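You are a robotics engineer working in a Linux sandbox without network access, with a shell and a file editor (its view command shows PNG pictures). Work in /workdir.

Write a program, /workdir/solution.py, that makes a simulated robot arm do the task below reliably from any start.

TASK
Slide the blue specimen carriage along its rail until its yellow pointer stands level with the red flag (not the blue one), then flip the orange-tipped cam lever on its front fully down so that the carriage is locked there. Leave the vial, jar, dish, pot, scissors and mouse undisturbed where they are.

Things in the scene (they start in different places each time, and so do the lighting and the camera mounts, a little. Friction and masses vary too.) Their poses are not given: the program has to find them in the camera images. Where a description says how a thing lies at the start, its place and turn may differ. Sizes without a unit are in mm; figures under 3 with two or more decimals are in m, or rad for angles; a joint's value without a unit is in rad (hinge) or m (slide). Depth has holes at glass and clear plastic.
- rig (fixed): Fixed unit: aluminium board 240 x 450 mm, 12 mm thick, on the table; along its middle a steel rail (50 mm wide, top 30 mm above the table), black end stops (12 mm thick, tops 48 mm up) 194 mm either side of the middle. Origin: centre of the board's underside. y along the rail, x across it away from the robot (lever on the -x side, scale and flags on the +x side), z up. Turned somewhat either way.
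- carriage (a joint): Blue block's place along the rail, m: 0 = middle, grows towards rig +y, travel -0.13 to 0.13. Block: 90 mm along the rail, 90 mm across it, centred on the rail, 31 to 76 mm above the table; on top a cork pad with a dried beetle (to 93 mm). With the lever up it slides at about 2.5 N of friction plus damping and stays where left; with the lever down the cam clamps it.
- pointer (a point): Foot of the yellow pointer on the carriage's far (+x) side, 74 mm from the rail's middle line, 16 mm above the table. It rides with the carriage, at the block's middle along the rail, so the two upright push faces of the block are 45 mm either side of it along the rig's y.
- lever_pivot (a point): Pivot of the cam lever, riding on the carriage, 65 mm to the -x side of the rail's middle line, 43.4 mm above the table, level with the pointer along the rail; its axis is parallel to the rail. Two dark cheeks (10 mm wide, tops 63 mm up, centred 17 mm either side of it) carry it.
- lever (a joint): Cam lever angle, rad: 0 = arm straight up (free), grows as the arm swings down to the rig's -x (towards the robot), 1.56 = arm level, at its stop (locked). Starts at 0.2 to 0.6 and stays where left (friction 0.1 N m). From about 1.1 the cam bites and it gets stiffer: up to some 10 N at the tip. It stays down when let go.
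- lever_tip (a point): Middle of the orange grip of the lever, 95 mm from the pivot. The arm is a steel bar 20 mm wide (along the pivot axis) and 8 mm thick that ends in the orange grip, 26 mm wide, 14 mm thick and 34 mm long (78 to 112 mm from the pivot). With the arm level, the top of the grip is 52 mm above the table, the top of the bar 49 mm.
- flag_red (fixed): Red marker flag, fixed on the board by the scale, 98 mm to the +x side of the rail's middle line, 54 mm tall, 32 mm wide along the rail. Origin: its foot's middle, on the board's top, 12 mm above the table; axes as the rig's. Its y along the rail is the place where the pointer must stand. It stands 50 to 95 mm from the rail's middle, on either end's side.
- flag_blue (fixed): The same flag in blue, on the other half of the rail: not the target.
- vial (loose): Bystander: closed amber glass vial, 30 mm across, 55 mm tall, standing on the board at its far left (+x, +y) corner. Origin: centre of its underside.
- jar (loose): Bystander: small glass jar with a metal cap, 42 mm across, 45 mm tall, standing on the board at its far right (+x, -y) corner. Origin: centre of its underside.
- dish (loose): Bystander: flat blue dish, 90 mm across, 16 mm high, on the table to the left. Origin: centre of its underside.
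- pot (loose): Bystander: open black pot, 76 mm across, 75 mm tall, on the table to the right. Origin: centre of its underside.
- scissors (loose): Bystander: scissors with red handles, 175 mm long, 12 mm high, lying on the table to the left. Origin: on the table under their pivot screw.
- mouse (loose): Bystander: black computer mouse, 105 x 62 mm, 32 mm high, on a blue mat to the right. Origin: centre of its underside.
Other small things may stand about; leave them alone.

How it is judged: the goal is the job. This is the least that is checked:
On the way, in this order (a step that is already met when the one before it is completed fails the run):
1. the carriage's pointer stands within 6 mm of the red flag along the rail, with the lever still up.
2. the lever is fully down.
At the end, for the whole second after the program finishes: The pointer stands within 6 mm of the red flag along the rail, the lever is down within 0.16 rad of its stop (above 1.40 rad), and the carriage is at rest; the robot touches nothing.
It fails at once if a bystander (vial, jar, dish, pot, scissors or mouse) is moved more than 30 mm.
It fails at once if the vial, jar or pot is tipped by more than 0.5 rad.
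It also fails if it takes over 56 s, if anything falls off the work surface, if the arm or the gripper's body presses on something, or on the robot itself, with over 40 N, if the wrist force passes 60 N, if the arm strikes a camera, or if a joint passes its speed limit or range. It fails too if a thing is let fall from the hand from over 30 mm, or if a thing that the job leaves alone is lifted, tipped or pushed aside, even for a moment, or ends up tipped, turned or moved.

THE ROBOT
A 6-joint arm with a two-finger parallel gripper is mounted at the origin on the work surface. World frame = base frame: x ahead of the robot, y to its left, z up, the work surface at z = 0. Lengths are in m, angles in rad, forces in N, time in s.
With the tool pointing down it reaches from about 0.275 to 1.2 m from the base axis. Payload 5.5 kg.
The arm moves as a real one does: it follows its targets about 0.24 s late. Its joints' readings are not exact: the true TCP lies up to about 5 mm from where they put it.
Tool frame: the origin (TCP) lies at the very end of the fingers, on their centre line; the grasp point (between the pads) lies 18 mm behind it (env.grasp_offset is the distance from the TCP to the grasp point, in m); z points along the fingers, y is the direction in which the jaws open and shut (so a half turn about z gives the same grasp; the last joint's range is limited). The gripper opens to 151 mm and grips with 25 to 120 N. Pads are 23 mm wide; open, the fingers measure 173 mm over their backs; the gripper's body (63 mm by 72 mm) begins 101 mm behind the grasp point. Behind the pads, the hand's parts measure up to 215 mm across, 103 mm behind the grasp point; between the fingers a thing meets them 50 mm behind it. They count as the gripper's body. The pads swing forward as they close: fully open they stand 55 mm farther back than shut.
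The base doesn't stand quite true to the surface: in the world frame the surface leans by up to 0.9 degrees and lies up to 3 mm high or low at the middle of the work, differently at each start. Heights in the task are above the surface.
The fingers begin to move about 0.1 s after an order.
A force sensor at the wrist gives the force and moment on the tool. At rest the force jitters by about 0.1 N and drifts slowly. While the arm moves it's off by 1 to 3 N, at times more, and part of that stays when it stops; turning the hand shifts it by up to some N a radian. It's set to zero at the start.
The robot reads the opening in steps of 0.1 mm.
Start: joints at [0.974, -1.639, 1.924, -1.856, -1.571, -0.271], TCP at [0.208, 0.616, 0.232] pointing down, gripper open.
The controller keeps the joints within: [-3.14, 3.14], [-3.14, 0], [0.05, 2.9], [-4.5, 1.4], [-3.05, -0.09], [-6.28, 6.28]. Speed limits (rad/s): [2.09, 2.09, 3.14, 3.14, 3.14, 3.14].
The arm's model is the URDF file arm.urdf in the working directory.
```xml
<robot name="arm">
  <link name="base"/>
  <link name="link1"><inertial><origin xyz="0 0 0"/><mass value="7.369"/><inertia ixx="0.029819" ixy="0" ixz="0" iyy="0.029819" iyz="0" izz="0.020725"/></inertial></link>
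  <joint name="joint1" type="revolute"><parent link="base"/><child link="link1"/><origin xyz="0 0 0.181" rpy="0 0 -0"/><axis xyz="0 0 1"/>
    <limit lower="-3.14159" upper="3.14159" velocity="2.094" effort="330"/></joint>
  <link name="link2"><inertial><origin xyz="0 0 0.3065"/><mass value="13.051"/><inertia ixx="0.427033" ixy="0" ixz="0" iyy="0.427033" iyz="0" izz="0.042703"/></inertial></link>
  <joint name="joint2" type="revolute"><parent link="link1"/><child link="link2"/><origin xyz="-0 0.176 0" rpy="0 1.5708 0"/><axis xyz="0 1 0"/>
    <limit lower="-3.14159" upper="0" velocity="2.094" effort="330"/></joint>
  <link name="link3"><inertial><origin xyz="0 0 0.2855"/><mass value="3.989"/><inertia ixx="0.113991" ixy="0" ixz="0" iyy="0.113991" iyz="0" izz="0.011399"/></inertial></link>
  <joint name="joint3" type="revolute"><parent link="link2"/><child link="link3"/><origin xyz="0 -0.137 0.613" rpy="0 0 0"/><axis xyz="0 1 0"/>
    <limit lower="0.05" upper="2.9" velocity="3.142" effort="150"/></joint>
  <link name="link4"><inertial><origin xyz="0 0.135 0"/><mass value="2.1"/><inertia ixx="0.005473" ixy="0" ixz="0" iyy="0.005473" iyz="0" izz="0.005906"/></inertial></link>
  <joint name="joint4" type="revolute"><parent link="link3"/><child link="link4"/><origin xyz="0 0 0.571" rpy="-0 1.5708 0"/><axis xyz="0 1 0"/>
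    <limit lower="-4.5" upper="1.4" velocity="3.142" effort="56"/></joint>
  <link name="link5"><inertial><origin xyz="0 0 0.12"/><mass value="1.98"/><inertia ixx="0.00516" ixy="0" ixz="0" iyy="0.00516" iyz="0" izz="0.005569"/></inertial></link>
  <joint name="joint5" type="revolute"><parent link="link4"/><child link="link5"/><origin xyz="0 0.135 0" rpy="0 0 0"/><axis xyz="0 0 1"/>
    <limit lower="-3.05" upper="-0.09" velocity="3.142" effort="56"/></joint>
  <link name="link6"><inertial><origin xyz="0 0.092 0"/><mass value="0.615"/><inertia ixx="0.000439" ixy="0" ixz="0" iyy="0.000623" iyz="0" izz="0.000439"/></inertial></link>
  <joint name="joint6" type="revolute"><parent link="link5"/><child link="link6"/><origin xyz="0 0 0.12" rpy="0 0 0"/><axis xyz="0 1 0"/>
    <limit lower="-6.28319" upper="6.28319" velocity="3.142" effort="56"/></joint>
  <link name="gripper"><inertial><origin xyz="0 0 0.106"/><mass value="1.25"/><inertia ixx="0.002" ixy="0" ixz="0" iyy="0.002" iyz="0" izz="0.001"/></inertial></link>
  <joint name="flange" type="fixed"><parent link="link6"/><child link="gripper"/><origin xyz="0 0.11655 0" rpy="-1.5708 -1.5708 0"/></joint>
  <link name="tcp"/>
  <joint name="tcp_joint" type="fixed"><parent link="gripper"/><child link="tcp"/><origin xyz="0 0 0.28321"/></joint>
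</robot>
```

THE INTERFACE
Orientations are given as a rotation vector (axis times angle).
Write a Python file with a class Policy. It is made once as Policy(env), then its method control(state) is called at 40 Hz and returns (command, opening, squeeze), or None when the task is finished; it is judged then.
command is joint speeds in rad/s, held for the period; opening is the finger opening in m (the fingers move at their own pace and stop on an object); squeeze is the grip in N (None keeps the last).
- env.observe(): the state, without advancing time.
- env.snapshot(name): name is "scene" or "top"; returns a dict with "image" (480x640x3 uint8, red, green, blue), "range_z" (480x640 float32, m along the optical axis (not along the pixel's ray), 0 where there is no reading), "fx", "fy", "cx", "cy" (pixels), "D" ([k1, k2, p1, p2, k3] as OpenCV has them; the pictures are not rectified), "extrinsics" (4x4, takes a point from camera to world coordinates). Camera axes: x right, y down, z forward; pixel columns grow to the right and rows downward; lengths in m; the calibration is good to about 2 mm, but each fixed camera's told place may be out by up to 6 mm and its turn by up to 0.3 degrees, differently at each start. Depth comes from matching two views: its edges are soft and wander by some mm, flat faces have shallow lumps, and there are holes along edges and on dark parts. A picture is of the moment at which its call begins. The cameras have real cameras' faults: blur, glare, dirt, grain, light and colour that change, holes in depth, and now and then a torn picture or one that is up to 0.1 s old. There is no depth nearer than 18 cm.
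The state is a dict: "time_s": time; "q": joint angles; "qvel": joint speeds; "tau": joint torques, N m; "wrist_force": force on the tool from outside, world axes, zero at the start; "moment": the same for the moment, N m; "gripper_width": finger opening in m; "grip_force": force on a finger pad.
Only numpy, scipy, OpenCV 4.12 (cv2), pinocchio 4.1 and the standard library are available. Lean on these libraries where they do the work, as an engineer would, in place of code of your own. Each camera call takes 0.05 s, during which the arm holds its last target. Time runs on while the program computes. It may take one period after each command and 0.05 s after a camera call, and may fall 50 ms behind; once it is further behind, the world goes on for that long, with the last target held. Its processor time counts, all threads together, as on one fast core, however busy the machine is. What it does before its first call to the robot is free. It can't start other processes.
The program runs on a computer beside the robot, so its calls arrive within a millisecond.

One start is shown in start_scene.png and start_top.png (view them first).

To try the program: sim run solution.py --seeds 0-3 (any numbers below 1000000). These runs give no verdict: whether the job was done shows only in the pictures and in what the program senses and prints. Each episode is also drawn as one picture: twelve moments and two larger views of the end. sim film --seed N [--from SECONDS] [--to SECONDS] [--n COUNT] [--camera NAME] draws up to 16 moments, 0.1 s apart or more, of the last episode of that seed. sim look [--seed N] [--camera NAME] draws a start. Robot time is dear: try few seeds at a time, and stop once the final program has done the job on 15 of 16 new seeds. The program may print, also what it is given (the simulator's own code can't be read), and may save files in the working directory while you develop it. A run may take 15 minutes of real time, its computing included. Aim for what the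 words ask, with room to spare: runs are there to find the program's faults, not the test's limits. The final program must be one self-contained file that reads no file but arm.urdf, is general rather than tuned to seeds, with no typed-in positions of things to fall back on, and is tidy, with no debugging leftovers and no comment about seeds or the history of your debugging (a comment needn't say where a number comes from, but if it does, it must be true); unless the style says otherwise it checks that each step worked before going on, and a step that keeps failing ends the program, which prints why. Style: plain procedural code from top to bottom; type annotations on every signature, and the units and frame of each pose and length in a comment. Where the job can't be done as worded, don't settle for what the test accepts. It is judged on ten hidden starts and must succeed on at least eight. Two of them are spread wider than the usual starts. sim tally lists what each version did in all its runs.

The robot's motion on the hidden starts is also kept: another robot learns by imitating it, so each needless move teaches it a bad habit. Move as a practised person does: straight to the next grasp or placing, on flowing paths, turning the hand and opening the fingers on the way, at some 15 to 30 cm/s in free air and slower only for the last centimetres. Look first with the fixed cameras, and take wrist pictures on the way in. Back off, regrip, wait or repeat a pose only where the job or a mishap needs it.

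View /workdir/start_scene.png

View /workdir/start_top.png

```bash
cd /workdir; ls -la; sim --help; cat arm.urdf | head -50; nproc; python3 -c "import matplotlib; print(1)"
```

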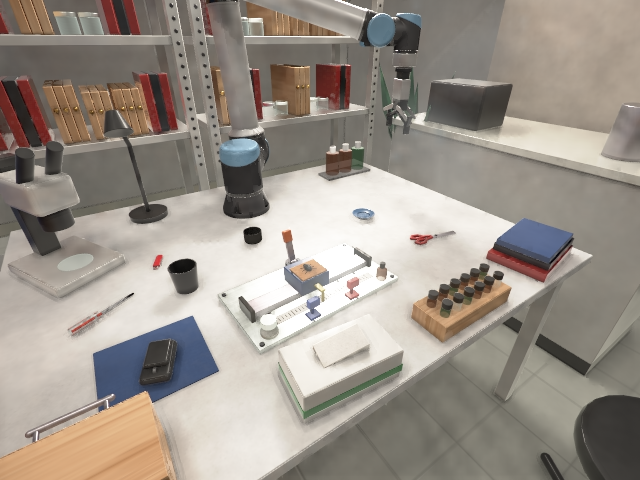

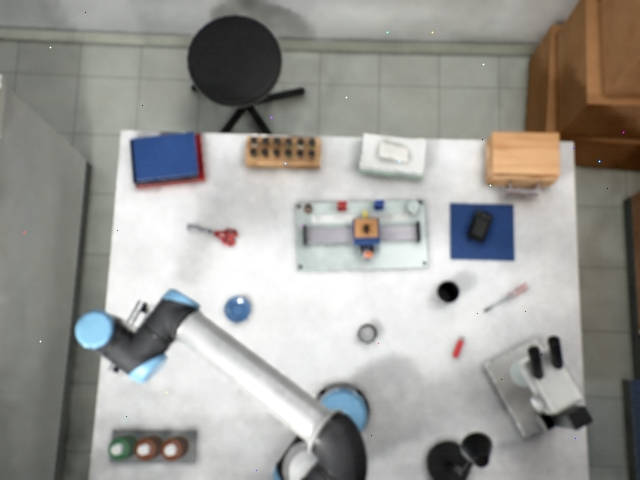

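```text
total 704
drwxr-xr-x  3 agent agent   4096 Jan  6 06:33 .
drwxr-xr-x 23 root  root    4096 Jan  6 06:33 ..
-rw-r--r--  1 agent agent   2863 Jan  1  1970 arm.urdf
drwxr-xr-x  2 agent agent   4096 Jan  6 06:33 pics
-rw-r--r--  1 agent agent 353972 Jan  1  1970 start_scene.png
-rw-r--r--  1 agent agent 346441 Jan  1  1970 start_top.png
usage: sim [-h] {run,look,film,tally} ...

positional arguments:
  {run,look,film,tally}

options:
  -h, --help            show this help message and exit
<robot name="arm">
  <link name="base"/>
  <link name="link1"><inertial><origin xyz="0 0 0"/><mass value="7.369"/><inertia ixx="0.029819" ixy="0" ixz="0" iyy="0.029819" iyz="0" izz="0.020725"/></inertial></link>
  <joint name="joint1" type="revolute"><parent link="base"/><child link="link1"/><origin xyz="0 0 0.181" rpy="0 0 -0"/><axis xyz="0 0 1"/>
    <limit lower="-3.14159" upper="3.14159" velocity="2.094" effort="330"/></joint>
  <link name="link2"><inertial><origin xyz="0 0 0.3065"/><mass value="13.051"/><inertia ixx="0.427033" ixy="0" ixz="0" iyy="0.427033" iyz="0" izz="0.042703"/></inertial></link>
  <joint name="joint2" type="revolute"><parent link="link1"/><child link="link2"/><origin xyz="-0 0.176 0" rpy="0 1.5708 0"/><axis xyz="0 1 0"/>
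    <limit lower="-3.14159" upper="0" velocity="2.094" effort="330"/></joint>
  <link name="link3"><inertial><origin xyz="0 0 0.2855"/><mass value="3.989"/><inertia ixx="0.113991" ixy="0" ixz="0" iyy="0.113991" iyz="0" izz="0.011399"/></inertial></link>
  <joint name="joint3" type="revolute"><parent link="link2"/><child link="link3"/><origin xyz="0 -0.137 0.613" rpy="0 0 0"/><axis xyz="0 1 0"/>
    <limit lower="0.05" upper="2.9" velocity="3.142" effort="150"/></joint>
  <link name="link4"><inertial><origin xyz="0 0.135 0"/><mass value="2.1"/><inertia ixx="0.005473" ixy="0" ixz="0" iyy="0.005473" iyz="0" izz="0.005906"/></inertial></link>
  <joint name="joint4" type="revolute"><parent link="link3"/><child link="link4"/><origin xyz="0 0 0.571" rpy="-0 1.5708 0"/><axis xyz="0 1 0"/>
    <limit lower="-4.5" upper="1.4" velocity="3.142" effort="56"/></joint>
  <link name="link5"><inertial><origin xyz="0 0 0.12"/><mass value="1.98"/><inertia ixx="0.00516" ixy="0" ixz="0" iyy="0.00516" iyz="0" izz="0.005569"/></inertial></link>
  <joint name="joint5" type="revolute"><parent link="link4"/><child link="link5"/><origin xyz="0 0.135 0" rpy="0 0 0"/><axis xyz="0 0 1"/>
    <limit lower="-3.05" upper="-0.09" velocity="3.142" effort="56"/></joint>
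  <link name="link6"><inertial><origin xyz="0 0.092 0"/><mass value="0.615"/><inertia ixx="0.000439" ixy="0" ixz="0" iyy="0.000623" iyz="0" izz="0.000439"/></inertial></link>
  <joint name="joint6" type="revolute"><parent link="link5"/><child link="link6"/><origin xyz="0 0 0.12" rpy="0 0 0"/><axis xyz="0 1 0"/>
    <limit lower="-6.28319" upper="6.28319" velocity="3.142" effort="56"/></joint>
  <link name="gripper"><inertial><origin xyz="0 0 0.106"/><mass value="1.25"/><inertia ixx="0.002" ixy="0" ixz="0" iyy="0.002" iyz="0" izz="0.001"/></inertial></link>
  <joint name="flange" type="fixed"><parent link="link6"/><child link="gripper"/><origin xyz="0 0.11655 0" rpy="-1.5708 -1.5708 0"/></joint>
  <link name="tcp"/>
  <joint name="tcp_joint" type="fixed"><parent link="gripper"/><child link="tcp"/><origin xyz="0 0 0.28321"/></joint>
</robot>4
Traceback (most recent call last):
  File "<string>", line 1, in <module>
    import matplotlib; print(1)
    ^^^^^^^^^^^^^^^^^
ModuleNotFoundError: No module named 'matplotlib'
```

```bash
cd /workdir; sim run --help; sim look --help; sim film --help; ls pics; python3 -c "import cv2, pinocchio, scipy, sys; print(cv2.__version__, pinocchio.__version__, scipy.__version__, sys.version)"
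```

```text
usage: sim run [-h] [--seeds SEEDS] [--film] program

positional arguments:
  program

options:
  -h, --help     show this help message and exit
  --seeds SEEDS
  --film
usage: sim look [-h] [--seed SEED] [--camera CAMERA]

options:
  -h, --help       show this help message and exit
  --seed SEED
  --camera CAMERA
usage: sim film [-h] [--seed SEED] [--from START] [--to STOP] [--n N]
                [--camera CAMERA]

options:
  -h, --help       show this help message and exit
  --seed SEED
  --from START
  --to STOP
  --n N
  --camera CAMERA
4.12.0 4.1.0 1.16.1 3.13.15 (main, Aug  5 2026, 12:25:43) [GCC 15.3.0]
```

```bash
cd /workdir; mkdir -p data dev; cat > dev/grab.py <<'E'
import numpy as np, pickle, os, time
class Policy:
    def __init__(self, env):
        self.env=env
        print([a for a in dir(env) if not a.startswith('_')], env.grasp_offset)
    def control(self, state):
        d={'state':state,'scene':[], 'top':[]}
        for i in range(4):
            for n in ('scene','top'):
                d[n].append(self.env.snapshot(n))
        k=len(os.listdir('/workdir/data'))
        pickle.dump(d,open('/workdir/data/%d.pkl'%time.time_ns(),'wb'))
        print(state, self.env.observe()['time_s'])
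        return None
E
sim run dev/grab.py --seeds 0-7; ls data pics
```

```text
seed 0: ran (1.7 s)
  peaks (forces smoothed over 0.04 s; joint_speed as a share of its limit): {'wrist_N': 0.04, 'joint_speed': 0.0}
  printed:
    ['MotionError', 'grasp_offset', 'observe', 'snapshot'] 0.018
    {'time_s': 0.0, 'q': array([ 0.9739986 , -1.63870048,  1.92420258, -1.85629967, -1.57080028,
           -0.27100359]), 'qvel': array([ 0.0004375 , -0.00061151, -0.00214889,  0.00028754, -0.00243847,
            0.00043047]), 'tau': array([ 2.19815256e-02, -4.09278677e+01, -4.70216797e+01, -4.49462629e+00,
           -2.29737106e-02,  2.43655523e-03]), 'wrist_force': array([0., 0., 0.]), 'moment': array([-8.36557636e-05, -1.17706332e-03,  7.12017843e-04]), 'grip_force': 0.0, 'gripper_width': 0.150818} 0.4
seed 1: ran (1.7 s)
  peaks (forces smoothed over 0.04 s; joint_speed as a share of its limit): {'wrist_N': 0.04, 'joint_speed': 0.0}
  printed:
    ['MotionError', 'grasp_offset', 'observe', 'snapshot'] 0.018
    {'time_s': 0.0, 'q': array([ 0.97400019, -1.63869898,  1.92420019, -1.85630142, -1.57079999,
           -0.27099917]), 'qvel': array([ 0.00012421,  0.0003325 , -0.00122158, -0.00038234,  0.00177789,
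            0.0005999 ]), 'tau': array([-6.71397096e-01, -3.97359727e+01, -4.72443990e+01, -4.53984708e+00,
           -3.15806542e-02,  5.82520166e-03]), 'wrist_force': array([0., 0., 0.]), 'moment': array([0.01364283, 0.0090947 , 0.00514077]), 'grip_force': 0.0, 'gripper_width': 0.150818} 0.4
seed 2: ran (1.7 s)
  peaks (forces smoothed over 0.04 s; joint_speed as a share of its limit): {'wrist_N': 0.04, 'joint_speed': 0.0}
  printed:
    ['MotionError', 'grasp_offset', 'observe', 'snapshot'] 0.018
    {'time_s': 0.0, 'q': array([ 0.97400253, -1.63869896,  1.92420147, -1.85629986, -1.57080164,
           -0.27099784]), 'qvel': array([-0.00073775, -0.00042425, -0.0003816 ,  0.00130321, -0.00046816,
           -0.00095268]), 'tau': array([ 1.82760939e-01, -4.12165984e+01, -4.69677062e+01, -4.48408260e+00,
           -1.86311136e-02, -4.53236490e-03]), 'wrist_force': array([0., 0., 0.]), 'moment': array([-0.00020943,  0.00198201,  0.00149462]), 'grip_force': 0.0, 'gripper_width': 0.150818} 0.4
seed 3: ran (1.7 s)
  peaks (forces smoothed over 0.04 s; joint_speed as a share of its limit): {'wrist_N': 0.04, 'joint_speed': 0.0}
  printed:
    ['MotionError', 'grasp_offset', 'observe', 'snapshot'] 0.018
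    {'time_s': 0.0, 'q': array([ 0.97400094, -1.63869924,  1.92419968, -1.85630007, -1.57079759,
           -0.27100009]), 'qvel': array([-0.00087329,  0.00063989, -0.00026049,  0.00132821, -0.00132135,
           -0.00072464]), 'tau': array([ 7.91996266e-01, -4.13769726e+01, -4.69367590e+01, -4.47096862e+00,
            2.70052608e-02, -8.17382576e-04]), 'wrist_force': array([0., 0., 0.]), 'moment': array([-0.01074025,  0.00168222,  0.00818756]), 'grip_force': 0.0, 'gripper_width': 0.150818} 0.4
seed 4: ran (1.7 s)
  peaks (forces smoothed over 0.04 s; joint_speed as a share of its limit): {'wrist_N': 0.04, 'joint_speed': 0.0}
  printed:
    ['MotionError', 'grasp_offset', 'observe', 'snapshot'] 0.018
    {'time_s': 0.0, 'q': array([ 0.97400066, -1.63869896,  1.92420095, -1.85629858, -1.57079947,
           -0.2709999 ]), 'qvel': array([-0.00010997,  0.00036257, -0.00074483, -0.0004684 , -0.00090537,
            0.00042835]), 'tau': array([-4.90270579e-01, -3.97909595e+01, -4.72431309e+01, -4.53626156e+00,
           -3.06049788e-02, -3.49367001e-03]), 'wrist_force': array([0., 0., 0.]), 'moment': array([ 0.00190524, -0.00356342,  0.01667508]), 'grip_force': 0.0, 'gripper_width': 0.150818} 0.4
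seed 5: ran (1.7 s)
  peaks (forces smoothed over 0.04 s; joint_speed as a share of its limit): {'wrist_N': 0.04, 'joint_speed': 0.0}
  printed:
    ['MotionError', 'grasp_offset', 'observe', 'snapshot'] 0.018
    {'time_s': 0.0, 'q': array([ 0.97400103, -1.63870071,  1.92420032, -1.85630236, -1.57079928,
           -0.27100221]), 'qvel': array([ 0.00041468,  0.00126312, -0.00076266, -0.00163148,  0.0005577 ,
            0.00029882]), 'tau': array([ 4.14710234e-02, -4.12643981e+01, -4.69662259e+01, -4.47655769e+00,
           -3.78340728e-02,  2.85553275e-03]), 'wrist_force': array([0., 0., 0.]), 'moment': array([-0.01604794, -0.00564424, -0.00136911]), 'grip_force': 0.0, 'gripper_width': 0.150818} 0.4
seed 6: ran (1.7 s)
  peaks (forces smoothed over 0.04 s; joint_speed as a share of its limit): {'wrist_N': 0.05, 'joint_speed': 0.0}
  printed:
    ['MotionError', 'grasp_offset', 'observe', 'snapshot'] 0.018
    {'time_s': 0.0, 'q': array([ 0.97399853, -1.63870096,  1.92420039, -1.85630074, -1.57080207,
           -0.27099826]), 'qvel': array([-0.00064415,  0.00117171, -0.00121424,  0.00054091, -0.00176315,
            0.00048999]), 'tau': array([-5.62210016e-01, -4.00630873e+01, -4.71895392e+01, -4.51981629e+00,
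           -3.33588639e-02,  2.87105307e-03]), 'wrist_force': array([0., 0., 0.]), 'moment': array([ 0.00198492, -0.01073954,  0.00740531]), 'grip_force': 0.0, 'gripper_width': 0.150818} 0.4
seed 7: ran (1.7 s)
  peaks (forces smoothed over 0.04 s; joint_speed as a share of its limit): {'wrist_N': 0.05, 'joint_speed': 0.0}
  printed:
    ['MotionError', 'grasp_offset', 'observe', 'snapshot'] 0.018
    {'time_s': 0.0, 'q': array([ 0.97399917, -1.63869895,  1.92419989, -1.85630305, -1.57079955,
           -0.27100171]), 'qvel': array([-0.00053126,  0.0001014 ,  0.00060428, -0.00042429,  0.00119539,
           -0.00080596]), 'tau': array([ 4.28670396e-01, -4.15378893e+01, -4.69090397e+01, -4.45710869e+00,
           -1.44988141e-02, -8.57595665e-03]), 'wrist_force': array([0., 0., 0.]), 'moment': array([ 0.01265574, -0.00441126, -0.01168509]), 'grip_force': 0.0, 'gripper_width': 0.150818} 0.4
8 run
data:
1799217263109060877.pkl
1799217263706908078.pkl
1799217264355263696.pkl
1799217264520485317.pkl
1799217283464636069.pkl
1799217283482799297.pkl
1799217283920591497.pkl
1799217284052969639.pkl

pics:
```

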